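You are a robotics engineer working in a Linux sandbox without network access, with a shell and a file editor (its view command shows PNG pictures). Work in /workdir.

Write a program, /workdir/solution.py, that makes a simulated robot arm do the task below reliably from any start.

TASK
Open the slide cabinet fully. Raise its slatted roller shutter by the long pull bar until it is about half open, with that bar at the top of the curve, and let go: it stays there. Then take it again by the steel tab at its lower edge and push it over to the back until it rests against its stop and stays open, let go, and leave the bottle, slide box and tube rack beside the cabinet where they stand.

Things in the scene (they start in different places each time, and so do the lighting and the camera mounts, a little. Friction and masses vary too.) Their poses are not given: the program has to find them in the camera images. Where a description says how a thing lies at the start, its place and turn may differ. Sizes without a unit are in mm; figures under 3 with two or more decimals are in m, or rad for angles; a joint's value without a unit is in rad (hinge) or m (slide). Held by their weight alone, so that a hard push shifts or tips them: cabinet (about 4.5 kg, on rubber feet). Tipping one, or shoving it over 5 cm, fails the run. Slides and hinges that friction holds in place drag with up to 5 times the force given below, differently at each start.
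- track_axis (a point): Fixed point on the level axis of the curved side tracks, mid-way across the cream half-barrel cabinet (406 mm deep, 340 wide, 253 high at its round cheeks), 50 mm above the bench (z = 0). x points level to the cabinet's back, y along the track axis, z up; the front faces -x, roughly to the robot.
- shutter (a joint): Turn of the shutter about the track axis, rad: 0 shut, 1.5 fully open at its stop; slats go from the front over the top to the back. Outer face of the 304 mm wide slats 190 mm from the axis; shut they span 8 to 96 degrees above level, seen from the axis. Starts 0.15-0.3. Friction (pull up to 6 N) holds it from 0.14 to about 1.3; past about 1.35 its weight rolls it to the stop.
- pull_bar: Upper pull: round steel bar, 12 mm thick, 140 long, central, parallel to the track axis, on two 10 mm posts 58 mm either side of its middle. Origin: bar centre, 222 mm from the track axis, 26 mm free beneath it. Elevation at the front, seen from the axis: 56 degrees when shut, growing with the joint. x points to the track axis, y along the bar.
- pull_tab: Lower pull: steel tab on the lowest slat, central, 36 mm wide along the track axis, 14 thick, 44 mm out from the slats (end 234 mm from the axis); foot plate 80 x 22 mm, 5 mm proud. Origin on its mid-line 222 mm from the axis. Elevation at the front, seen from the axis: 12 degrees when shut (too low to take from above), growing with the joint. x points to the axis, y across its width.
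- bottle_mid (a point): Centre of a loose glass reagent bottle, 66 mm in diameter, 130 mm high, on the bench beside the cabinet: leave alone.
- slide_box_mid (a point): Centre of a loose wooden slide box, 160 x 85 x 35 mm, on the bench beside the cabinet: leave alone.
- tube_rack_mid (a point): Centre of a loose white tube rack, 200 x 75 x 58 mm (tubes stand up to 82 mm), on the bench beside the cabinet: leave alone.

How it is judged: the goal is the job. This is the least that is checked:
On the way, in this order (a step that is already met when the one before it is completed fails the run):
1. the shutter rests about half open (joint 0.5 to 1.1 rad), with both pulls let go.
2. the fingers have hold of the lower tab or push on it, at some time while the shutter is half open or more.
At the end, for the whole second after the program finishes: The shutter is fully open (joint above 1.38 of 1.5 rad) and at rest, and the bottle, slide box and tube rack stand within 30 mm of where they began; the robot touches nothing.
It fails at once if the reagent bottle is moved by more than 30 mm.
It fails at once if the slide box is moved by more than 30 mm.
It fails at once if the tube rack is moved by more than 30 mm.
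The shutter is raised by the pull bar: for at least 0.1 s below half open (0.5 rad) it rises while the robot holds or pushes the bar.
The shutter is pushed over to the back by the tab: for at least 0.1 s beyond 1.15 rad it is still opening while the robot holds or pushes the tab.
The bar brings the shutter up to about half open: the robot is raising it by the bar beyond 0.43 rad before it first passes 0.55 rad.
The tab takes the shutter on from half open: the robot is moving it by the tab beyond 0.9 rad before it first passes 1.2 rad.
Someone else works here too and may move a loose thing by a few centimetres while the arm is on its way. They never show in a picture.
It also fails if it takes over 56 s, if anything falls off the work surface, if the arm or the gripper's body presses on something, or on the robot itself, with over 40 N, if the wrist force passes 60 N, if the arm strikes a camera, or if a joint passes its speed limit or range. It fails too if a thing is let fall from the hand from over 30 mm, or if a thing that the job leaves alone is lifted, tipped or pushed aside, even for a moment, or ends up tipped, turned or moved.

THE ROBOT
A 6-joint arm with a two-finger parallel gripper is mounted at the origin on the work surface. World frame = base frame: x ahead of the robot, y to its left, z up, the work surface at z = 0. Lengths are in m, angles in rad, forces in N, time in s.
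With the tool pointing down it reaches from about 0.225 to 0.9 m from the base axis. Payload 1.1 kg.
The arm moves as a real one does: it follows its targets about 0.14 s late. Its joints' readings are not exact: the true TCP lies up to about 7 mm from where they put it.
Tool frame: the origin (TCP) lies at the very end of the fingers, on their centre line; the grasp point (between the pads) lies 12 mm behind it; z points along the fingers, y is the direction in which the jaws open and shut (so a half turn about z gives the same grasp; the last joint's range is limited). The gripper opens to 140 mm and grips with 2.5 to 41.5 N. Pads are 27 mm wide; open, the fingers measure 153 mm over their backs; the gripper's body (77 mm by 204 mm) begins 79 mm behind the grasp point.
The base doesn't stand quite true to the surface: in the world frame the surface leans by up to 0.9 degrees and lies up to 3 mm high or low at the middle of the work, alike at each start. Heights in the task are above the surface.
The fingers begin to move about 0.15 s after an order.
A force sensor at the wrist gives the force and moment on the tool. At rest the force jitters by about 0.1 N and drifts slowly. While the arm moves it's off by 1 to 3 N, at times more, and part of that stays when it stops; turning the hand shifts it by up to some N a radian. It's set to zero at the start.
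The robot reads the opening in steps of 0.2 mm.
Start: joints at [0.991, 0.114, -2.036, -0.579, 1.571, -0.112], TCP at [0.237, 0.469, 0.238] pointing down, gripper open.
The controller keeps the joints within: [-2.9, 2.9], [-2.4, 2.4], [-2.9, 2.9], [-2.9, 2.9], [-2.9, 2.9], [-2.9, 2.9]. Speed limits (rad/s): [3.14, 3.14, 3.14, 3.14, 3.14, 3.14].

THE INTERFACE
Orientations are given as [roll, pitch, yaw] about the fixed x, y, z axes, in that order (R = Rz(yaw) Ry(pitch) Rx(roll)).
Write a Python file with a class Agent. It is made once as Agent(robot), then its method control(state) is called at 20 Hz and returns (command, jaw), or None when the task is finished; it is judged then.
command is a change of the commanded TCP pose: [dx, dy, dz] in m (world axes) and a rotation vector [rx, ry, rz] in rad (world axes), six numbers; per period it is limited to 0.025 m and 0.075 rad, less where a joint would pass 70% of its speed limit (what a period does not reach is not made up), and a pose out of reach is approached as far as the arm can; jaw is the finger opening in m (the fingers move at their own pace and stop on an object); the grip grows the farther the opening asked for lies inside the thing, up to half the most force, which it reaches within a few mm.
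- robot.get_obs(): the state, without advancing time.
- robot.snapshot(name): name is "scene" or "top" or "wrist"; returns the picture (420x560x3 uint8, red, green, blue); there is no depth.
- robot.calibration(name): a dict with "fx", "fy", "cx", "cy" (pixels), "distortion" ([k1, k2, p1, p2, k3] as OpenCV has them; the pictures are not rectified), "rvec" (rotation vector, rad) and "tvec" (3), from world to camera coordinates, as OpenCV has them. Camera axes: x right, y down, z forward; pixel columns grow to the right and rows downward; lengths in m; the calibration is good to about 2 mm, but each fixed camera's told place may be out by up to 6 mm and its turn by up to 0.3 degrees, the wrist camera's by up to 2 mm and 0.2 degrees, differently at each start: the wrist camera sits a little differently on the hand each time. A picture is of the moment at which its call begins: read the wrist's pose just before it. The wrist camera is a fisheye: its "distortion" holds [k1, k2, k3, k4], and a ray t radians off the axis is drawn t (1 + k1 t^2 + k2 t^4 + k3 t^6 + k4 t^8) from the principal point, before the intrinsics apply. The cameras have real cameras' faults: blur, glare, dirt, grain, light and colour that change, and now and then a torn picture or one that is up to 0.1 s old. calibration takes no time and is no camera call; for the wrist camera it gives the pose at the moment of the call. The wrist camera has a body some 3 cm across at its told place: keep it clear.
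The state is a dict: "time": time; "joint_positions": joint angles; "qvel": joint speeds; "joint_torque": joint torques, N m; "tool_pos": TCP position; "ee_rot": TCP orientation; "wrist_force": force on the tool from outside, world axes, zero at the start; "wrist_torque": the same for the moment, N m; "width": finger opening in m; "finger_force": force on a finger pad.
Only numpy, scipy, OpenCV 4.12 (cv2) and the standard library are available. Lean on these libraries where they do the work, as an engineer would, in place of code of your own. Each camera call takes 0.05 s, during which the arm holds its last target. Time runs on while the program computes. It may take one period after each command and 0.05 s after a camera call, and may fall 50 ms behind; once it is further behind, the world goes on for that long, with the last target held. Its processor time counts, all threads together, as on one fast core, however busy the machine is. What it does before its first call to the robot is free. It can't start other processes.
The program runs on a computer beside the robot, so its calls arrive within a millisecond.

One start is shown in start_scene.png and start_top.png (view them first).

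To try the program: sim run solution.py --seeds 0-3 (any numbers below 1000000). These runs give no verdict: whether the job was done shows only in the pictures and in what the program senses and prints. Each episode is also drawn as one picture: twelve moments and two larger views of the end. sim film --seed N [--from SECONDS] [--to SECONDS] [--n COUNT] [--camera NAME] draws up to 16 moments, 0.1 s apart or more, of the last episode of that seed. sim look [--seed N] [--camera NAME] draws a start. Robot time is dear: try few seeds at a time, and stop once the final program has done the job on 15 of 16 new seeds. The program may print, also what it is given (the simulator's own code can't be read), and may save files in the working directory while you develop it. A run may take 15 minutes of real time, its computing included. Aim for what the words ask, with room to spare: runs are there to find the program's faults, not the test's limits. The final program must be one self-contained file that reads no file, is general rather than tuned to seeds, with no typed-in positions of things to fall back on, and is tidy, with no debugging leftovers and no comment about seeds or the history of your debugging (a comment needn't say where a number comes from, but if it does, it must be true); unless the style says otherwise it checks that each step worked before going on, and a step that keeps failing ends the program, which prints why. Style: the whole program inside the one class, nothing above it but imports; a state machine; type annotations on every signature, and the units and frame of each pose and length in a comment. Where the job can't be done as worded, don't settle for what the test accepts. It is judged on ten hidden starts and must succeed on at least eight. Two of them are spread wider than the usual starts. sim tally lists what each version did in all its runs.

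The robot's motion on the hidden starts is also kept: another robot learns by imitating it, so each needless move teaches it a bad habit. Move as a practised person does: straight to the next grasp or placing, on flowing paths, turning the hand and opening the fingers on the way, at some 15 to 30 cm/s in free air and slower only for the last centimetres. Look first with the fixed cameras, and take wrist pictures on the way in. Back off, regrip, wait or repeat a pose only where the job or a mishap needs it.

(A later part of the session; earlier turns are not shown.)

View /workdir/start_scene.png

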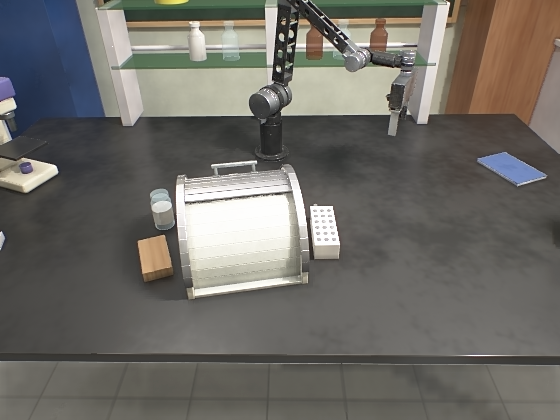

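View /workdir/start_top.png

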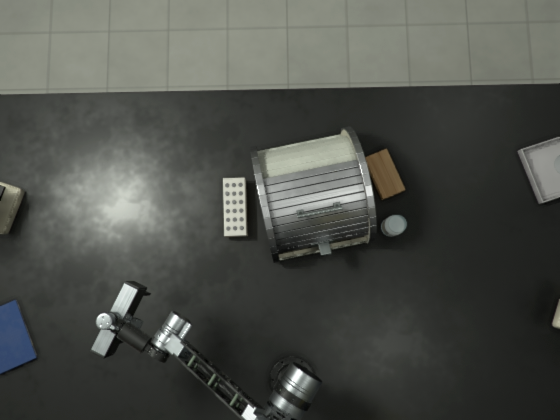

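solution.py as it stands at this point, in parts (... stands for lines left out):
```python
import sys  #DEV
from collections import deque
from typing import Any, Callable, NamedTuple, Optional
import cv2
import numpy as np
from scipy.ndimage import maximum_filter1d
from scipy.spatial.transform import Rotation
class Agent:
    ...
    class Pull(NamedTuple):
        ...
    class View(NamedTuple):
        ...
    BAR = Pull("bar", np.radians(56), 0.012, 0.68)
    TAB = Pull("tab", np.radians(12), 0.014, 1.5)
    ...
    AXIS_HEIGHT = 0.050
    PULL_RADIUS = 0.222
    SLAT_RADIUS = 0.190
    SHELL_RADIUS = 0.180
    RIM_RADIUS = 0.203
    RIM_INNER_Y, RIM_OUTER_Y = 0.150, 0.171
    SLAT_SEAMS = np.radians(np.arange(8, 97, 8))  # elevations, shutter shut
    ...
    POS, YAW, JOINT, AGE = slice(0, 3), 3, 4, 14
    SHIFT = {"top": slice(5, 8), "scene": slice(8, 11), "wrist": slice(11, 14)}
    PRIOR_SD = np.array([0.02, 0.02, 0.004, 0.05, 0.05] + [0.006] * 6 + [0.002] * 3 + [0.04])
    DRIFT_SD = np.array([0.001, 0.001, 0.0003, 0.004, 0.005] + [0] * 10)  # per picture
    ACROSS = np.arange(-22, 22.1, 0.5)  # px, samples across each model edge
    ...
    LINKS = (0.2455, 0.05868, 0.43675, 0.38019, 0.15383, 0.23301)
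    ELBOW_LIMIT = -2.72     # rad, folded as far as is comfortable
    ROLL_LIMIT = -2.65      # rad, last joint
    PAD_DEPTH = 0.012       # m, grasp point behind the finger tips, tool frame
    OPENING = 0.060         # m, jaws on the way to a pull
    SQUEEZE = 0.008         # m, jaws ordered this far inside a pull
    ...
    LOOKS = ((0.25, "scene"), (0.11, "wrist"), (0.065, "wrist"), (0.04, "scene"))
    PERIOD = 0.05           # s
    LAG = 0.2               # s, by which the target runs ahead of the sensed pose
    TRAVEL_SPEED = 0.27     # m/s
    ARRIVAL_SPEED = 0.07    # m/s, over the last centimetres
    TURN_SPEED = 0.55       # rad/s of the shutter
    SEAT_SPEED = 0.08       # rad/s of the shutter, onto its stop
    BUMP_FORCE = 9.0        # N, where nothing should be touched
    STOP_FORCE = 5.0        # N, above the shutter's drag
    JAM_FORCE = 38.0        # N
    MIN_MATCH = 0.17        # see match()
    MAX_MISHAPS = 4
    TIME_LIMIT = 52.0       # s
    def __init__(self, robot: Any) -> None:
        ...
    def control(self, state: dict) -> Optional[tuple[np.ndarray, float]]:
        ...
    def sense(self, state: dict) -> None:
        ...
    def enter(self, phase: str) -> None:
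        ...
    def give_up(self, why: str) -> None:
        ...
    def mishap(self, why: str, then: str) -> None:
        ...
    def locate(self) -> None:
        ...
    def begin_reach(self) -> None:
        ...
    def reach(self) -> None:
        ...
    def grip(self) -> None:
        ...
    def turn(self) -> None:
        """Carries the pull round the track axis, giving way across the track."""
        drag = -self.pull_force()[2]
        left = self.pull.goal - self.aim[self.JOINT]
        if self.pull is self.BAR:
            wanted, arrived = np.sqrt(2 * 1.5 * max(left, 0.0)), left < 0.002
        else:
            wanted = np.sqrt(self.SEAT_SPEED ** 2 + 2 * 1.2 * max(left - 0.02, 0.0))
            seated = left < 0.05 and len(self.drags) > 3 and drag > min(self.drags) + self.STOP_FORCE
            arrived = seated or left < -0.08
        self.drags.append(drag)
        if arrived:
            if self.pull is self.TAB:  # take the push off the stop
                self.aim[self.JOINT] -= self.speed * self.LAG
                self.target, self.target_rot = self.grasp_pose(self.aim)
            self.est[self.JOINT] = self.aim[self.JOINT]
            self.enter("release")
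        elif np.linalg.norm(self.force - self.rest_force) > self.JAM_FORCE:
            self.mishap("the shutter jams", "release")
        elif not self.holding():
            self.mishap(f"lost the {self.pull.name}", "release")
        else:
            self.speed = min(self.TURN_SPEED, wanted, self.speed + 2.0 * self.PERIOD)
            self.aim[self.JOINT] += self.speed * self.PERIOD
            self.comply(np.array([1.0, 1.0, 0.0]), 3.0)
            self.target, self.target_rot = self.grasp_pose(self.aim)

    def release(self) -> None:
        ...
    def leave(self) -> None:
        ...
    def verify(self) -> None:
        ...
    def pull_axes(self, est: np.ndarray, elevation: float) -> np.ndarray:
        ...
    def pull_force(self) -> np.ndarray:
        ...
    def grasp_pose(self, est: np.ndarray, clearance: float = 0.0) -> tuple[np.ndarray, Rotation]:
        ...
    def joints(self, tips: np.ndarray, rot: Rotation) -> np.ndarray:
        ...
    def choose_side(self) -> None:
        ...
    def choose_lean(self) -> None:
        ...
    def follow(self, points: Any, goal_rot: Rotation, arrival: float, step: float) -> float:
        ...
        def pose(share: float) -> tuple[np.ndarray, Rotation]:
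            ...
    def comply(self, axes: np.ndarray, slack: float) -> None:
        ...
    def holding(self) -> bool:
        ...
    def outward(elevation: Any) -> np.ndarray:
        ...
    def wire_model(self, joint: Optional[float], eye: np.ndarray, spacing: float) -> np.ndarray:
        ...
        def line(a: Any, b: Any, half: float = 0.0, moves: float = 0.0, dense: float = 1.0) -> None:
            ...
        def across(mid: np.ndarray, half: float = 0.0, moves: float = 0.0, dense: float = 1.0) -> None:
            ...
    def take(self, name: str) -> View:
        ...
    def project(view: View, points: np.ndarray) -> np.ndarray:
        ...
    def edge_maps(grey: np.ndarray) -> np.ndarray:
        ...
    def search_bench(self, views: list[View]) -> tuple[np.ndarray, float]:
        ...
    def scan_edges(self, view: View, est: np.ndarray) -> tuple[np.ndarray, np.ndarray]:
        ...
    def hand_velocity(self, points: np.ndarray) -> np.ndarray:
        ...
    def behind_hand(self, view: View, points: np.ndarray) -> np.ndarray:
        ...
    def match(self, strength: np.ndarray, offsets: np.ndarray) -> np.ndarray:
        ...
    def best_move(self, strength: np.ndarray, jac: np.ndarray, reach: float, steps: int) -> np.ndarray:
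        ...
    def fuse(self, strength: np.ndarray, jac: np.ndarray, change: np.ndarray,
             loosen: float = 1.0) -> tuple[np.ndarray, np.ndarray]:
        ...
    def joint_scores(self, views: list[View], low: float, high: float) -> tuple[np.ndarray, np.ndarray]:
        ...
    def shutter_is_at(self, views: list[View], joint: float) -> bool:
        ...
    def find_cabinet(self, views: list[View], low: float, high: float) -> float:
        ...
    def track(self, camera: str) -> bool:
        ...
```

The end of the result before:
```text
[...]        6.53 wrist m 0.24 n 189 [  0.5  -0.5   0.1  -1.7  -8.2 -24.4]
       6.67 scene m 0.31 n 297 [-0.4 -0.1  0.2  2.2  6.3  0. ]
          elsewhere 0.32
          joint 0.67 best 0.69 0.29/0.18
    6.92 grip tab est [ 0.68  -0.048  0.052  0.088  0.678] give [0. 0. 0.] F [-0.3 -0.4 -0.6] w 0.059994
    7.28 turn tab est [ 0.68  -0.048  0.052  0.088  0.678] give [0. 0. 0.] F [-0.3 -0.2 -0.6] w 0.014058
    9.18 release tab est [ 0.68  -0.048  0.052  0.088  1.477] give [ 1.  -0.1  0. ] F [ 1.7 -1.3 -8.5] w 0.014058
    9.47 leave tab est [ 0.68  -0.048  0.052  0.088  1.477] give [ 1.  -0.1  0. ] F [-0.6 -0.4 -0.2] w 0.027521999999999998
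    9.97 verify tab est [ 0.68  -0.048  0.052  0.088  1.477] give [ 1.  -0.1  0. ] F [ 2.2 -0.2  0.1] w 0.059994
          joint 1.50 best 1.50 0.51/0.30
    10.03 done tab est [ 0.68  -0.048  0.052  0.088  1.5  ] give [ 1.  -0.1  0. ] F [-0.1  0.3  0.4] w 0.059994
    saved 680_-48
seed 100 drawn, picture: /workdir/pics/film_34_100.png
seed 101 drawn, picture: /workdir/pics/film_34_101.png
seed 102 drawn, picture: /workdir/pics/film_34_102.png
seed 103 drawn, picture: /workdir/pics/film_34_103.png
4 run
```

```bash
cd /workdir; sed -i 's/max(left - 0.02, 0.0)/max(left - 0.045, 0.0)/; s/left < 0.05 and len/left < 0.06 and len/' solution.py
mk(){ { cat solution.py; echo "Base=Agent"; echo "class Agent(Base):"; cat; } > $1; }
mk t_a.py <<'E'
    ROLL_LIMIT=0.0
    hit=False
    def reach(s):
        if not s.hit and s.progress>.7:
            s.hit=True; s.est[:2]+=[.025,-.02]
        super().reach()
E
mk t_b.py <<'E'
    ELBOW_LIMIT=-2.35
    hit=False
    def grasp_pose(s,est,c=0.):
        return super().grasp_pose(est,c+(.035 if s.mishaps==0 and s.pull.name=='tab' else 0))
E
mk t_c.py <<'E'
    def grasp_pose(s,est,c=0.):
        e=est.copy(); e[:3]+=[.011,.008,.004]
        return super().grasp_pose(e,c)
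E
sim run t_a.py --seeds 104 | grep -v "^       "; sim run t_b.py --seeds 2 | grep -v "^       ";  sim run t_c.py --seeds 105 | grep -v "^       "
```

```text
seed 104: ran (13.88 s, 0.53 s of it while the program computed)
  peaks (forces smoothed over 0.04 s; joint_speed as a share of its limit): {'wrist_N': 15.87, 'joint_speed': 0.6}
  printed:
    locate 0.39635128
    0.42 reach bar est [ 0.697  0.073  0.051 -0.196  0.205] give [0. 0. 0.] F [0. 0. 0.] w 0.13959
    Trying again: the cabinet is not as it was
    3.57 leave bar est [ 0.722  0.053  0.051 -0.195  0.206] give [0. 0. 0.] F [-2.  -0.2  0.8] w 0.059994
    4.17 locate bar est [ 0.722  0.053  0.051 -0.195  0.206] give [0. 0. 0.] F [ 0.6  0.6 -0.9] w 0.059994
    locate 0.37368593
    4.53 reach bar est [ 0.697  0.073  0.051 -0.195  0.207] give [0. 0. 0.] F [0. 0. 0.] w 0.059994
    5.38 grip bar est [ 0.701  0.071  0.051 -0.196  0.206] give [0. 0. 0.] F [-1.4 -0.9 -0.1] w 0.059994
    5.73 turn bar est [ 0.701  0.071  0.051 -0.196  0.206] give [-0.3  0.   0.5] F [0.2 0.1 0.1] w 0.011484
    6.88 release bar est [ 0.701  0.071  0.051 -0.196  0.682] give [ 2.5 -0.3  0.5] F [ 3.5 -2.7 -4.1] w 0.011484
    7.18 reach tab est [ 0.701  0.071  0.051 -0.196  0.682] give [0. 0. 0.] F [0. 0. 0.] w 0.024947999999999998
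    8.83 grip tab est [ 0.702  0.07   0.054 -0.197  0.679] give [0. 0. 0.] F [-0.2  0.8  0.3] w 0.059994
    9.23 turn tab est [ 0.702  0.07   0.054 -0.197  0.679] give [ 0.   0.  -0.3] F [ 0.7  0.3 -2.1] w 0.014058
    11.63 release tab est [ 0.702  0.07   0.054 -0.197  1.496] give [ 2.2 -1.2 -0.3] F [ 2.6 -6.1 -9.1] w 0.014058
    11.93 leave tab est [ 0.702  0.07   0.054 -0.197  1.496] give [ 2.2 -1.2 -0.3] F [0.1 0.7 0.4] w 0.027521999999999998
    12.43 verify tab est [ 0.702  0.07   0.054 -0.197  1.496] give [ 2.2 -1.2 -0.3] F [1.1 1.4 0.4] w 0.059994
    12.48 done tab est [ 0.702  0.07   0.054 -0.197  1.5  ] give [ 2.2 -1.2 -0.3] F [ 1.6 -0.1 -0.4] w 0.059994
    saved 702_70
seed 104 drawn, picture: /workdir/pics/film_35_104.png
1 run
seed 2: ran (14.17 s, 0.52 s of it while the program computed)
  peaks (forces smoothed over 0.04 s; joint_speed as a share of its limit): {'wrist_N': 18.22, 'joint_speed': 0.36}
  printed:
    locate 0.37984398
    0.35 reach bar est [ 0.55  -0.136  0.051 -0.545  0.238] give [0. 0. 0.] F [0. 0. 0.] w 0.13959
    3.40 grip bar est [ 0.547 -0.138  0.051 -0.548  0.237] give [0. 0. 0.] F [0.6 0.1 0.3] w 0.059994
    3.80 turn bar est [ 0.547 -0.138  0.051 -0.548  0.237] give [ 0.2  0.  -0. ] F [ 4.2 -0.2 -2.2] w 0.011484
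    4.90 release bar est [ 0.547 -0.138  0.051 -0.548  0.682] give [ 2.7  0.  -0. ] F [ 0.8 -2.1 -4.4] w 0.011484
    5.20 reach tab est [ 0.547 -0.138  0.051 -0.548  0.682] give [0. 0. 0.] F [0. 0. 0.] w 0.024947999999999998
    6.75 grip tab est [ 0.548 -0.14   0.05  -0.547  0.668] give [0. 0. 0.] F [-0.9  0.6  0.7] w 0.059994
    Trying again: missed the tab
    7.15 release tab est [ 0.548 -0.14   0.05  -0.547  0.668] give [0. 0. 0.] F [-0.2 -0.2  0.5] w 0.007128
    7.50 leave tab est [ 0.548 -0.14   0.05  -0.547  0.668] give [0. 0. 0.] F [-0.4 -0.4  0.4] w 0.029699999999999997
    8.00 locate tab est [ 0.548 -0.14   0.05  -0.547  0.668] give [0. 0. 0.] F [ 1.  -0.2  1.2] w 0.059994
    locate 0.34678885
    8.42 reach tab est [ 0.55  -0.136  0.051 -0.547  0.674] give [0. 0. 0.] F [0. 0. 0.] w 0.059994
    9.32 grip tab est [ 0.551 -0.14   0.051 -0.545  0.676] give [0. 0. 0.] F [ 0.1 -0.2  0.2] w 0.059994
    9.67 turn tab est [ 0.551 -0.14   0.051 -0.545  0.676] give [ 0.6  0.  -0.3] F [-0.1  1.7 -2. ] w 0.020988
    11.92 release tab est [ 0.551 -0.14   0.051 -0.545  1.483] give [ 1.7 -0.5 -0.3] F [  3.3  -5.5 -12.6] w 0.014058
    12.22 leave tab est [ 0.551 -0.14   0.051 -0.545  1.483] give [ 1.7 -0.5 -0.3] F [0.3 0.1 0.6] w 0.027521999999999998
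    12.72 verify tab est [ 0.551 -0.14   0.051 -0.545  1.483] give [ 1.7 -0.5 -0.3] F [1.5 0.2 1.1] w 0.059994
    12.77 done tab est [ 0.551 -0.14   0.051 -0.545  1.5  ] give [ 1.7 -0.5 -0.3] F [1.2 0.8 0.5] w 0.059994
    saved 551_-140
seed 2 drawn, picture: /workdir/pics/film_36_2.png
1 run
seed 105: ran (10.57 s, 0.27 s of it while the program computed)
  peaks (forces smoothed over 0.04 s; joint_speed as a share of its limit): {'wrist_N': 20.72, 'joint_speed': 0.6}
  printed:
    locate 0.3904574
    0.37 reach bar est [0.635 0.22  0.055 0.282 0.197] give [0. 0. 0.] F [0. 0. 0.] w 0.13959
    2.77 grip bar est [0.635 0.218 0.056 0.285 0.2  ] give [0. 0. 0.] F [1.2 0.7 0.1] w 0.059994
    3.17 turn bar est [0.635 0.218 0.056 0.285 0.2  ] give [ 1.2  0.  -2.1] F [-1.5  0.8 -1.9] w 0.011484
    4.32 release bar est [0.635 0.218 0.056 0.285 0.681] give [-4.7  0.2 -2.1] F [-5.7  2.6 -4. ] w 0.011484
    4.62 reach tab est [0.635 0.218 0.056 0.285 0.681] give [0. 0. 0.] F [0. 0. 0.] w 0.024947999999999998
    6.27 grip tab est [0.634 0.219 0.058 0.282 0.71 ] give [0. 0. 0.] F [ 0.3 -0.5  0.1] w 0.059994
    6.62 turn tab est [0.634 0.219 0.058 0.282 0.71 ] give [ 0.5  0.  -0.8] F [ 2.  -0.2 -2. ] w 0.015047999999999999
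    8.32 release tab est [0.634 0.219 0.058 0.282 1.444] give [-8.1  0.  -0.8] F [  3.5  -1.8 -22.2] w 0.014256
    8.62 leave tab est [0.634 0.219 0.058 0.282 1.444] give [-8.1  0.  -0.8] F [1.2 0.1 0.5] w 0.027521999999999998
    9.12 verify tab est [0.634 0.219 0.058 0.282 1.444] give [-8.1  0.  -0.8] F [ 0.  -0.9 -1.1] w 0.059994
    9.17 done tab est [0.634 0.219 0.058 0.282 1.5  ] give [-8.1  0.  -0.8] F [ 1.1 -1.2  0.4] w 0.059994
    saved 634_219
seed 105 drawn, picture: /workdir/pics/film_37_105.png
1 run
```

```bash
cd /workdir; sed -i 's/left < 0.06 and len/left < 0.09 and len/' solution.py; cp solution.py solution_dev.py; sed -i '/#DEV/d' solution.py; cat solution.py; awk 'length>110{print FILENAME": "FNR": "length}' solution.py
```

```text
from collections import deque
from typing import Any, Callable, NamedTuple, Optional

import cv2
import numpy as np
from scipy.ndimage import maximum_filter1d
from scipy.spatial.transform import Rotation


class Agent:
    """Opens the roller shutter: up to half way by the bar, then to the stop by the tab.

    States: locate -> reach -> grip -> turn -> release, once for each pull, then
    leave -> verify. A step that fails goes through back_off to locate again.

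    Lengths are in m, angles in rad, forces in N, times in s. Frames:
      world    the robot's base frame.
      cabinet  origin on the track axis, x to the back, y along the axis, z up.
               An elevation is an angle about that axis, 0 at the front, pi/2 on top.
      tool     origin at the finger tips, z along the fingers, y across the jaws.
    """

    class Pull(NamedTuple):
        name: str
        elevation: float  # rad, cabinet frame, with the shutter shut
        thickness: float  # m, between the jaws
        goal: float       # rad, shutter joint to which this pull takes it

    class View(NamedTuple):
        name: str
        grey: np.ndarray  # rectified, except for the wrist's fisheye
        matrix: np.ndarray
        distortion: np.ndarray
        rot: np.ndarray   # 3x3, world to camera
        eye: np.ndarray   # m, camera centre, world frame

    BAR = Pull("bar", np.radians(56), 0.012, 0.68)
    TAB = Pull("tab", np.radians(12), 0.014, 1.5)

    # Cabinet: m, cabinet frame, except AXIS_HEIGHT, which is above the bench.
    AXIS_HEIGHT = 0.050
    PULL_RADIUS = 0.222
    SLAT_RADIUS = 0.190
    SHELL_RADIUS = 0.180
    RIM_RADIUS = 0.203
    RIM_INNER_Y, RIM_OUTER_Y = 0.150, 0.171
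    SLAT_SEAMS = np.radians(np.arange(8, 97, 8))  # elevations, shutter shut

    # The estimate: axis point (m, world), cabinet yaw (rad, world), shutter joint (rad),
    # the shift with which each camera sees the cabinet (m, world), and the age of the
    # latest wrist picture (s).
    POS, YAW, JOINT, AGE = slice(0, 3), 3, 4, 14
    SHIFT = {"top": slice(5, 8), "scene": slice(8, 11), "wrist": slice(11, 14)}
    PRIOR_SD = np.array([0.02, 0.02, 0.004, 0.05, 0.05] + [0.006] * 6 + [0.002] * 3 + [0.04])
    DRIFT_SD = np.array([0.001, 0.001, 0.0003, 0.004, 0.005] + [0] * 10)  # per picture
    ACROSS = np.arange(-22, 22.1, 0.5)  # px, samples across each model edge

    # Arm, m: shoulder height, sideways offset, upper arm, forearm, wrist, wrist to finger tips.
    LINKS = (0.2455, 0.05868, 0.43675, 0.38019, 0.15383, 0.23301)
    ELBOW_LIMIT = -2.72     # rad, folded as far as is comfortable
    ROLL_LIMIT = -2.65      # rad, last joint
    PAD_DEPTH = 0.012       # m, grasp point behind the finger tips, tool frame
    OPENING = 0.060         # m, jaws on the way to a pull
    SQUEEZE = 0.008         # m, jaws ordered this far inside a pull
    # Pictures on the way to a pull: distance still to go (m), camera.
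    LOOKS = ((0.25, "scene"), (0.11, "wrist"), (0.065, "wrist"), (0.04, "scene"))

    PERIOD = 0.05           # s
    LAG = 0.2               # s, by which the target runs ahead of the sensed pose
    TRAVEL_SPEED = 0.27     # m/s
    ARRIVAL_SPEED = 0.07    # m/s, over the last centimetres
    TURN_SPEED = 0.55       # rad/s of the shutter
    SEAT_SPEED = 0.08       # rad/s of the shutter, onto its stop
    BUMP_FORCE = 9.0        # N, where nothing should be touched
    STOP_FORCE = 5.0        # N, above the shutter's drag
    JAM_FORCE = 38.0        # N
    MIN_MATCH = 0.17        # see match()
    MAX_MISHAPS = 4
    TIME_LIMIT = 52.0       # s

    def __init__(self, robot: Any) -> None:
        self.robot = robot
        self.state: dict = {}
        self.states: dict[str, Callable[[], None]] = {
            "locate": self.locate, "reach": self.reach, "grip": self.grip, "turn": self.turn,
            "release": self.release, "leave": self.leave, "verify": self.verify}
        self.phase, self.since = "locate", 0.0  # the state, and when (s) it began
        self.pull = self.BAR
        self.mishaps = 0
        self.gripped = False                 # whether a pull has been in the hand yet
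        self.est = np.zeros(len(self.PRIOR_SD))
        self.cov = np.diag(self.PRIOR_SD ** 2)
        self.aim = self.est.copy()           # the estimate, smoothed, that the hand steers by
        self.target: Optional[np.ndarray] = None   # m, commanded finger tips, world frame
        self.target_rot = Rotation.identity()      # commanded tool to world
        self.jaw = self.OPENING              # m
        self.side = 0.0                      # tool x along (+1) or against (-1) cabinet y; 0: not chosen
        self.steepest = 0.0                  # rad, least elevation of the tool's axis
        self.give = np.zeros(3)              # m, yielded to the pull: outward, along the axis, onward
        self.origin = (np.zeros(3), Rotation.identity())  # m, world: pose where the path began
        self.progress, self.speed = 0.0, 0.0  # share of the path done; m/s on it, or rad/s in a turn
        self.rest_force = np.zeros(3)        # N, world: the sensor's reading when touching nothing
        self.drags: deque = deque(maxlen=10)  # N, latest forces against the turn
        self.looks: list[tuple[float, str]] = []  # those of LOOKS still to come
        self.camera_due = ""
        self.scene_match = 0.0               # how well the scene camera saw the cabinet when it was found

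    def control(self, state: dict) -> Optional[tuple[np.ndarray, float]]:
        self.sense(state)
        if self.target is None:
            self.target, self.target_rot = self.tcp.copy(), self.hand
        before, before_rot = self.target, self.target_rot
        if state["time"] > self.TIME_LIMIT:
            self.give_up("out of time")
        if self.phase in self.states:
            self.states[self.phase]()
        if self.phase not in self.states:
            return None
        return np.r_[self.target - before, (self.target_rot * before_rot.inv()).as_rotvec()], self.jaw

    def sense(self, state: dict) -> None:
        self.last_state, self.state = self.state, state
        self.tcp = np.asarray(state["tool_pos"], float)         # m, world frame
        self.hand = Rotation.from_euler("xyz", state["ee_rot"])  # tool to world
        self.force = np.asarray(state["wrist_force"], float)    # N, world frame

    def enter(self, phase: str) -> None:
        self.phase, self.since = phase, self.state["time"]
        self.origin, self.progress, self.speed = (self.target, self.target_rot), 0.0, 0.0
        self.drags.clear()

    def give_up(self, why: str) -> None:
        print(f"Gave up in state {self.phase} ({self.pull.name}): {why}")
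        self.phase = "failed"

    def mishap(self, why: str, then: str) -> None:
        """Goes to the state then, to try again, unless too much has gone wrong already."""
        self.mishaps += 1
        if self.mishaps > self.MAX_MISHAPS:
            self.give_up(why)
        else:
            print(f"Trying again: {why}")
            self.enter(then)

    # ------------------------------------------------------------------- states

    def locate(self) -> None:
        """Finds the cabinet with the fixed cameras and picks the pull that is due."""
        views = [self.take("scene"), self.take("top")]
        match = self.find_cabinet(views, 0.05, 1.55 if self.gripped else 0.45)
        self.sense(self.robot.get_obs())
        if match < self.MIN_MATCH:
            self.mishap("the cabinet is not to be seen", "locate")
            return
        if self.pull is self.TAB and self.est[self.JOINT] > self.TAB.goal - 0.06:
            self.enter("done")
            return
        self.pull = self.BAR if self.est[self.JOINT] < self.BAR.goal - 0.1 else self.TAB
        self.aim = self.est.copy()
        if not self.side:
            self.choose_side()
        self.begin_reach()

    def begin_reach(self) -> None:
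        self.give = np.zeros(3)
        self.rest_force = self.force
        self.choose_lean()
        distance = np.linalg.norm(self.grasp_pose(self.aim)[0] - self.tcp)
        self.looks, self.camera_due = [look for look in self.LOOKS if look[0] < distance], ""
        self.enter("reach")

    def reach(self) -> None:
        """One sweep to the pull, ending along the fingers, with pictures on the way."""
        # The arm holds still for a picture: the steps either side of it make that up.
        step = self.PERIOD
        distance = np.linalg.norm(self.grasp_pose(self.aim)[0] - self.tcp)
        if self.camera_due:
            camera, self.camera_due, step = self.camera_due, "", 1.5 * step
            if not (self.track(camera) or self.track(camera)):  # one picture alone may be torn
                self.mishap("the cabinet is not as it was", "leave" if distance < 0.08 else "locate")
                return
        elif self.looks and distance < self.looks[0][0]:
            self.camera_due, step = self.looks.pop(0)[1], 1.5 * step
        self.aim += 0.35 * (self.est - self.aim)
        if np.linalg.norm(self.force - self.rest_force) > self.BUMP_FORCE:
            self.mishap("bumped into something on the way", "leave")
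            return
        if distance > 0.05:
            self.rest_force = 0.8 * self.rest_force + 0.2 * self.force

        goal, goal_rot = self.grasp_pose(self.aim)
        start, start_rot = self.origin
        span = np.linalg.norm(goal - start)
        aside = np.linalg.norm(start_rot.inv().apply(goal - start)[:2])
        onward = max(0.0, 0.5 * (span - 0.25)) * (goal - start) / span
        points = [start, start + start_rot.apply([0, 0, -min(0.10, 0.65 * aside)]) + onward,
                  goal + goal_rot.apply([0, 0, -min(0.18, 0.65 * span)]), goal]
        left = self.follow(points, goal_rot, self.ARRIVAL_SPEED, step)
        self.jaw = self.OPENING if left > 0.005 else self.pull.thickness - self.SQUEEZE
        if left == 0:
            self.enter("grip")

    def grip(self) -> None:
        """Closes on the pull, the hand giving way so that it centres itself."""
        self.jaw = self.pull.thickness - self.SQUEEZE
        self.comply(np.ones(3), 2.0)
        self.target, self.target_rot = self.grasp_pose(self.aim)
        waited = self.state["time"] - self.since
        firm = self.holding() and self.state["finger_force"] > 12.0
        if firm and (abs(self.pull_force()[2]) < 6.0 or waited > 1.2):
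            self.gripped = True
            self.enter("turn")
        elif waited > 2.0 or self.state["width"] < self.pull.thickness - 0.005:
            self.mishap(f"missed the {self.pull.name}", "release")

    def turn(self) -> None:
        """Carries the pull round the track axis, giving way across the track."""
        drag = -self.pull_force()[2]
        left = self.pull.goal - self.aim[self.JOINT]
        if self.pull is self.BAR:
            wanted, arrived = np.sqrt(2 * 1.5 * max(left, 0.0)), left < 0.002
        else:
            wanted = np.sqrt(self.SEAT_SPEED ** 2 + 2 * 1.2 * max(left - 0.045, 0.0))
            seated = left < 0.09 and len(self.drags) > 3 and drag > min(self.drags) + self.STOP_FORCE
            arrived = seated or left < -0.08
        self.drags.append(drag)
        if arrived:
            if self.pull is self.TAB:  # take the push off the stop
                self.aim[self.JOINT] -= self.speed * self.LAG
                self.target, self.target_rot = self.grasp_pose(self.aim)
            self.est[self.JOINT] = self.aim[self.JOINT]
            self.enter("release")
        elif np.linalg.norm(self.force - self.rest_force) > self.JAM_FORCE:
            self.mishap("the shutter jams", "release")
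        elif not self.holding():
            self.mishap(f"lost the {self.pull.name}", "release")
        else:
            self.speed = min(self.TURN_SPEED, wanted, self.speed + 2.0 * self.PERIOD)
            self.aim[self.JOINT] += self.speed * self.PERIOD
            self.comply(np.array([1.0, 1.0, 0.0]), 3.0)
            self.target, self.target_rot = self.grasp_pose(self.aim)

    def release(self) -> None:
        """Opens the jaws, and goes on when they are off the pull."""
        self.jaw = self.OPENING
        if self.state["width"] > self.pull.thickness + 0.008 and self.state["finger_force"] < 1.0:
            if self.pull is self.BAR and self.est[self.JOINT] > self.BAR.goal - 0.05:
                self.pull = self.TAB
                self.cov[self.JOINT, self.JOINT] += 0.015 ** 2
                self.begin_reach()
            else:
                self.enter("leave")
        elif self.state["time"] - self.since > 2.0:
            self.give_up("the fingers do not open")

    def leave(self) -> None:
        """Draws the hand back along its fingers."""
        start, start_rot = self.origin
        points = np.linspace(start, start + start_rot.apply([0, 0, -0.065]), 4)
        if self.follow(points, start_rot, self.TRAVEL_SPEED, self.PERIOD) == 0:
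            self.enter("verify" if self.est[self.JOINT] > self.TAB.goal - 0.1 else "locate")

    def verify(self) -> None:
        """Looks whether the shutter has stayed open."""
        self.est[self.JOINT] = self.TAB.goal
        if self.shutter_is_at([self.take("wrist"), self.take("scene")], self.TAB.goal):
            self.enter("done")
        else:
            self.mishap("the shutter is not at its stop", "locate")

    # ------------------------------------------------------------------- motion

    def pull_axes(self, est: np.ndarray, elevation: float) -> np.ndarray:
        """Rows: outward, along the track axis, onward at that elevation; world frame."""
        local = [self.outward(elevation), [0, 1, 0], self.outward(elevation + np.pi / 2)]
        return Rotation.from_euler("z", est[self.YAW]).apply(local)

    def pull_force(self) -> np.ndarray:
        """Force on the hand (N): outward, along the track axis, onward."""
        axes = self.pull_axes(self.aim, self.pull.elevation + self.aim[self.JOINT])
        return axes @ (self.force - self.rest_force)

    def grasp_pose(self, est: np.ndarray, clearance: float = 0.0) -> tuple[np.ndarray, Rotation]:
        """Finger tips (m, world frame) and tool rotation on the pull, or clearance (m) short of it."""
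        elevation = self.pull.elevation + est[self.JOINT]
        grasp = est[self.POS] + (self.give + [self.PULL_RADIUS, 0, 0]) @ self.pull_axes(est, elevation)
        out, along, _ = self.pull_axes(est, max(elevation, self.steepest))
        x, z = self.side * along, -out
        return grasp + (self.PAD_DEPTH - clearance) * z, Rotation.from_matrix(np.c_[x, np.cross(z, x), z])

    def joints(self, tips: np.ndarray, rot: Rotation) -> np.ndarray:
        """Joint angles (rad) for the finger tips at tips (m, world frame), elbow up."""
        height, offset, upper, fore, wrist, tool = self.LINKS
        centre = tips - rot.apply([0, 0, tool])
        radius = np.sqrt(max(centre[0] ** 2 + centre[1] ** 2 - offset ** 2, 1e-6))
        base = np.arctan2(centre[1], centre[0]) - np.arctan2(offset, radius)
< truncated lines 297-376 >
...spacing))
            row = np.tile([*start, *(span / length), half, moves], (n, 1))
            row[:, :3] += np.outer((np.arange(n) + 0.5) / n, span)
            rows.append(row)

        def across(mid: np.ndarray, half: float = 0.0, moves: float = 0.0, dense: float = 1.0) -> None:
            line(mid - 0.14 * side, mid + 0.14 * side, half, moves, dense)

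        n = round(np.pi * self.RIM_RADIUS / spacing)
        arc = np.pi * (np.arange(n) + 0.5) / n
        for s in (-1, 1):
            for y in (self.RIM_INNER_Y, self.RIM_OUTER_Y):
                rows.append(np.c_[self.RIM_RADIUS * self.outward(arc) + s * y * side,
                                  self.outward(arc + np.pi / 2), np.zeros((n, 2))])
            line([-0.203, s * 0.170, -0.047], [0.203, s * 0.170, -0.047])  # foot of a cheek
            across(np.array([s * 0.200, 0.0, -0.040]))                     # sill
        if joint is not None:
            seams = self.SLAT_SEAMS + joint
            across(self.SLAT_RADIUS * self.outward(seams[0]), moves=1)
            across(self.SLAT_RADIUS * self.outward(seams[-1]), moves=1)
            for seam in seams[1:-1]:
                across(self.SLAT_RADIUS * self.outward(seam), 0.001, 1, 0.4)
            for s in (-1, 1):  # outline of the barrel
                graze = np.arctan2(eye[2], -eye[0]) + s * np.arccos(
                    min(1.0, self.SLAT_RADIUS / np.hypot(eye[0], eye[2])))
                if seams[0] < graze < seams[-1]:
                    across(self.SLAT_RADIUS * self.outward(graze))
                elif seams[-1] < graze < np.pi:
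                    across(self.SHELL_RADIUS * self.outward(graze))
            bar, tab = self.outward([self.BAR.elevation + joint, self.TAB.elevation + joint])
            line(self.PULL_RADIUS * bar - 0.068 * side, self.PULL_RADIUS * bar + 0.068 * side, 0.006, 1, 3)
            line(0.234 * tab - 0.015 * side, 0.234 * tab + 0.015 * side, 0, 1, 2)
            for s in (-1, 1):
                line(0.196 * bar + s * 0.058 * side, 0.214 * bar + s * 0.058 * side, 0.005, 1, 3)
                line(0.202 * tab + s * 0.018 * side, 0.232 * tab + s * 0.018 * side, 0, 1, 2)
        model = np.vstack(rows)

        sight = eye - model[:, :3]
        sight /= np.linalg.norm(sight, axis=1, keepdims=True)
        ray = model[:, None, :3] + sight[:, None] * np.geomspace(0.008, 0.3, 12)[:, None]
        radius, y = np.hypot(ray[..., 0], np.maximum(ray[..., 2], 0)), np.abs(ray[..., 1])
        barrel = np.where(model[:, 7:] > 0, self.SLAT_RADIUS - 0.002, self.SHELL_RADIUS - 0.002)
        solid = np.where(y > self.RIM_INNER_Y + 0.003, self.RIM_RADIUS - 0.003, barrel)
        hidden = ((y < self.RIM_OUTER_Y - 0.002) & (radius < solid)).any(axis=1)
        return model[~hidden]

    # --------------------------------------------------------------- perception

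    def take(self, name: str) -> View:
        lens = self.robot.calibration(name)
        picture = self.robot.snapshot(name)
        grey = cv2.cvtColor(picture, cv2.COLOR_RGB2GRAY).astype(np.float32)
        matrix = np.array([[lens["fx"], 0, lens["cx"]], [0, lens["fy"], lens["cy"]], [0, 0, 1]])
        distortion = np.asarray(lens["distortion"], float)
        if name != "wrist" and distortion.any():
            grey = cv2.undistort(grey, matrix, distortion)
        rot = Rotation.from_rotvec(lens["rvec"]).as_matrix()
        return self.View(name, cv2.GaussianBlur(grey, (0, 0), 0.7), matrix, distortion,
                         rot, -rot.T @ lens["tvec"])

    @staticmethod
    def project(view: View, points: np.ndarray) -> np.ndarray:
        """Pixels of points (m, world frame)."""
        local = ((points - view.eye) @ view.rot.T).reshape(-1, 1, 3)
        plane = local[..., :2] / np.maximum(local[..., 2:], 1e-3)
        if view.name == "wrist":
            pixels = cv2.fisheye.distortPoints(plane, view.matrix, view.distortion)
        else:
            pixels = plane * view.matrix.diagonal()[:2] + view.matrix[:2, 2]
        return pixels.reshape(*points.shape[:-1], 2)

    @staticmethod
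    def edge_maps(grey: np.ndarray) -> np.ndarray:
        """How near each pixel is to an edge, 0 to 1, for eight directions of its normal."""
        small = cv2.pyrDown(grey)
        gx, gy = cv2.Sobel(small, -1, 1, 0, scale=1 / 16), cv2.Sobel(small, -1, 0, 1, scale=1 / 16)
        size, angle = cv2.cartToPolar(gx, gy)
        strength = size ** 2 / (size ** 2 + 16)
        maps = []
        for k in range(8):
            aligned = np.square(np.square(np.square(np.cos(angle - k * np.pi / 8))))
            maps.append(cv2.GaussianBlur(cv2.dilate(strength * aligned, np.ones((3, 3))), (0, 0), 0.8))
        return np.array(maps)

    def search_bench(self, views: list[View]) -> tuple[np.ndarray, float]:
        """Axis point (m, world) and yaw that best fit the edges, over all the arm can serve."""
        grid = np.mgrid[0.40:0.87:0.018, -0.42:0.43:0.018].reshape(2, -1).T
        places = np.c_[grid, np.full(len(grid), self.AXIS_HEIGHT)]
        yaws = np.radians(np.arange(-66, 67, 6))
        scores = np.zeros((len(yaws), len(places)))
        for view in views:
            maps = self.edge_maps(view.grey)
            last = np.array(maps.shape[:0:-1]) - 1
            for score, yaw in zip(scores, yaws):
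                rot, mid = Rotation.from_euler("z", yaw).as_matrix(), places.mean(axis=0)
                model = self.wire_model(None, (view.eye - mid) @ rot, 0.06)
                points = model[:, :3] @ rot.T
                along = (self.project(view, mid + points + 0.01 * model[:, 3:6] @ rot.T)
                         - self.project(view, mid + points))
                normal = np.rint(np.arctan2(along[:, 0], -along[:, 1]) * 8 / np.pi).astype(int) % 8
                pixels = np.clip(np.rint(self.project(view, places[:, None] + points) / 2).astype(int), 0, last)
                score += maps[normal, pixels[..., 1], pixels[..., 0]].mean(axis=1)
        i, j = np.unravel_index(scores.argmax(), scores.shape)
        return places[j], yaws[i]

    def scan_edges(self, view: View, est: np.ndarray) -> tuple[np.ndarray, np.ndarray]:
        """Reads the picture across each model edge, placed as est has it.

        Returns the edge strength (0 to 1) at the offsets ACROSS for each model point,
        and how far that point moves across its edge (px) per unit of the estimate.
        """
        rot = Rotation.from_euler("z", est[self.YAW]).as_matrix()
        origin = est[self.POS] + est[self.SHIFT[view.name]]
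        model = self.wire_model(est[self.JOINT], (view.eye - origin) @ rot, 0.016)
        arms = model[:, :3] @ rot.T
        points = origin + arms
        pixels = self.project(view, points)
        slope = np.stack([self.project(view, points + d) - pixels for d in 1e-4 * np.eye(3)], axis=2) / 1e-4
        along = np.einsum("nij,nj->ni", slope, model[:, 3:6] @ rot.T)
        along /= np.linalg.norm(along, axis=1, keepdims=True) + 1e-9
        normal = along[:, ::-1] * [-1, 1]
        gain = np.einsum("ni,nij->nj", normal, slope)  # px per m, world axes
        twist = np.cross(arms, gain)                   # px per rad, world axes

        jac = np.zeros((len(model), len(est)))
        jac[:, self.POS] = jac[:, self.SHIFT[view.name]] = gain
        jac[:, self.YAW] = twist[:, 2]
        jac[:, self.JOINT] = model[:, 7] * (twist @ rot[:, 1])
        keep = ((pixels > 5) & (pixels < np.array(view.grey.shape[::-1]) - 5)).all(axis=1)
        if view.name == "wrist":
            jac[:, self.AGE] = np.sum(gain * self.hand_velocity(points), axis=1)
            keep &= ~self.behind_hand(view, points)

        spots = pixels[:, None] + self.ACROSS[:, None] * normal[:, None]
        profile = np.mean([cv2.remap(view.grey, (spots + k * along[:, None]).astype(np.float32), None,
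                                     cv2.INTER_LINEAR, borderMode=cv2.BORDER_REPLICATE)
                           for k in (-1.5, 0, 1.5)], axis=0)
        step = np.abs(np.gradient(profile, self.ACROSS, axis=1))
        half = np.where(model[:, 6] > 0, np.maximum(model[:, 6] * np.linalg.norm(gain, axis=1), 1.0), 0)
        flank = np.rint(2 * half).astype(int)[:, None]
        index = np.arange(len(self.ACROSS))
        step = np.sqrt(np.take_along_axis(step, np.clip(index - flank, 0, index[-1]), 1)
                       * np.take_along_axis(step, np.clip(index + flank, 0, index[-1]), 1))
        strength = step / (step + 4 + 2 * np.median(step))
        return strength[keep], jac[keep]

    def hand_velocity(self, points: np.ndarray) -> np.ndarray:
        """Velocity (m/s, world frame) of points (m, world frame) if they were fixed to the hand."""
        last = self.last_state
        spin = (self.hand * Rotation.from_euler("xyz", last["ee_rot"]).inv()).as_rotvec()
        shift = self.tcp - last["tool_pos"] + np.cross(spin, points - self.tcp)
        return shift / max(self.state["time"] - last["time"], self.PERIOD)

    def behind_hand(self, view: View, points: np.ndarray) -> np.ndarray:
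        """Which points (m, world) the gripper hides from the wrist camera."""
        eye = self.hand.inv().apply(view.eye - self.tcp)  # m, tool frame
        sight = self.hand.inv().apply(points - view.eye)
        slope = sight[:, :2] / np.maximum(sight[:, 2:], 1e-3)
        at_body = eye[:2] + slope * (-0.091 - eye[2])
        at_tips = eye[:2] - slope * eye[2]
        finger = np.abs(np.abs(at_tips[:, 1]) - self.state["width"] / 2 - 0.015) < 0.022
        return (at_body[:, 0] < 0.015) | (finger & (at_tips[:, 0] < 0.02))

    def match(self, strength: np.ndarray, offsets: np.ndarray) -> np.ndarray:
        """Mean edge strength above chance for each row of offsets (px, one per model point)."""
        index = np.clip(np.rint(2 * (offsets - self.ACROSS[0])).astype(int), 0, len(self.ACROSS) - 1)
        excess = strength - strength.mean(axis=1, keepdims=True)
        return excess[np.arange(len(strength)), index].mean(axis=-1)

    def best_move(self, strength: np.ndarray, jac: np.ndarray, reach: float, steps: int) -> np.ndarray:
        """The change of x, y and yaw, up to reach (m, world) at the rims, that fits best."""
        line = np.linspace(-reach, reach, steps)
        moves = np.zeros((steps * steps * 7, jac.shape[1]))
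        moves[:, [0, 1, self.YAW]] = np.stack(np.meshgrid(
            line, line, np.linspace(-0.075, 0.075, 7)), axis=-1).reshape(-1, 3)
        body = jac[:, self.JOINT] == 0
        wide = maximum_filter1d(strength[body], 3, axis=1)
        return moves[self.match(wide, moves @ jac[body].T).argmax()]

    def fuse(self, strength: np.ndarray, jac: np.ndarray, change: np.ndarray,
             loosen: float = 1.0) -> tuple[np.ndarray, np.ndarray]:
        """Robust Kalman step from the first guess change, the covariance widened loosen times.

        Returns the change of the estimate and its new covariance.
        """
        peaks = strength * (strength >= maximum_filter1d(strength, 5, axis=1))
        prior = np.linalg.inv(loosen * self.cov)
        for window in (2.5, 2.0, 1.5, 1.2, 1.0, 1.0):  # px
            near = peaks * np.exp(-0.5 * ((self.ACROSS - (jac @ change)[:, None]) / window) ** 2)
            weighted = jac.T * near.max(axis=1) ** 2 / 1.5 ** 2
            information = prior + weighted @ jac
            change = np.linalg.solve(information, weighted @ self.ACROSS[near.argmax(axis=1)])
        return change, np.linalg.inv(information)

    def joint_scores(self, views: list[View], low: float, high: float) -> tuple[np.ndarray, np.ndarray]:
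        """Shutter joints from low to high (rad), and how well each fits the pictures."""
        turns = np.linspace(-0.05, 0.05, 21)
        centres = np.arange(low + 0.05, high, 0.1)
        scores = np.zeros((len(centres), len(turns)))
        est = self.est.copy()
        for score, est[self.JOINT] in zip(scores, centres):
            for view in views:
                strength, jac = self.scan_edges(view, est)
                moving = jac[:, self.JOINT] != 0
                score += self.match(strength[moving], np.outer(turns, jac[moving, self.JOINT]))
        return (centres[:, None] + turns).ravel(), scores.ravel()

    def shutter_is_at(self, views: list[View], joint: float) -> bool:
        """Whether no joint up to two slats away fits the pictures clearly better than joint (rad)."""
        joints, scores = self.joint_scores(views, joint - 0.3, min(joint + 0.3, self.TAB.goal + 0.1))
        near = np.abs(joints - joint) < 0.06
        return scores[near].max() >= 0.88 * scores.max()

    def find_cabinet(self, views: list[View], low: float, high: float) -> float:
        """Starts the estimate afresh, its joint between low and high (rad); returns the match."""
        self.est = np.zeros(len(self.PRIOR_SD))
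        self.est[self.POS], self.est[self.YAW] = self.search_bench(views)
        self.est[self.JOINT] = (low + high) / 2
        self.cov = np.diag(self.PRIOR_SD ** 2)
        for view in views:
            strength, jac = self.scan_edges(view, self.est)
            body = jac[:, self.JOINT] == 0
            change, self.cov = self.fuse(strength[body], jac[body], self.best_move(strength, jac, 0.024, 13))
            self.est += change
        joints, scores = self.joint_scores(views, low, high)
        self.est[self.JOINT] = joints[scores.argmax()]
        matches = {}
        for view in views:
            strength, jac = self.scan_edges(view, self.est)
            change, self.cov = self.fuse(strength, jac, np.zeros_like(self.est))
            self.est += change
            matches[view.name] = self.match(strength, jac @ change)
        self.scene_match = matches["scene"]
        return max(matches.values())

    def track(self, camera: str) -> bool:
        """Refines the estimate with one more picture; False if a scene picture contradicts it."""
        view = self.take(camera)
        self.cov += np.diag(self.DRIFT_SD ** 2)
        strength, jac = self.scan_edges(view, self.est)
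        if len(strength) < 60:
            return True
        change, cov = self.fuse(strength, jac, np.zeros_like(self.est))
        match = self.match(strength, jac @ change)
        if camera == "scene":
            elsewhere = self.fuse(strength, jac, self.best_move(strength, jac, 0.048, 17), 100.0)[0]
            if (match < 0.5 * self.scene_match or self.match(strength, jac @ elsewhere) > max(1.3 * match, self.MIN_MATCH)
                    or (match > self.MIN_MATCH and not self.shutter_is_at([view], self.est[self.JOINT]))):
                return False
        if match > self.MIN_MATCH:
            self.est, self.cov = self.est + change, cov
            # The next picture has an age of its own.
            self.est[self.AGE] = self.cov[self.AGE] = self.cov[:, self.AGE] = 0.0
            self.cov[self.AGE, self.AGE] = self.PRIOR_SD[self.AGE] ** 2
        return True
solution.py: 300: 111
solution.py: 476: 112
solution.py: 622: 122
```

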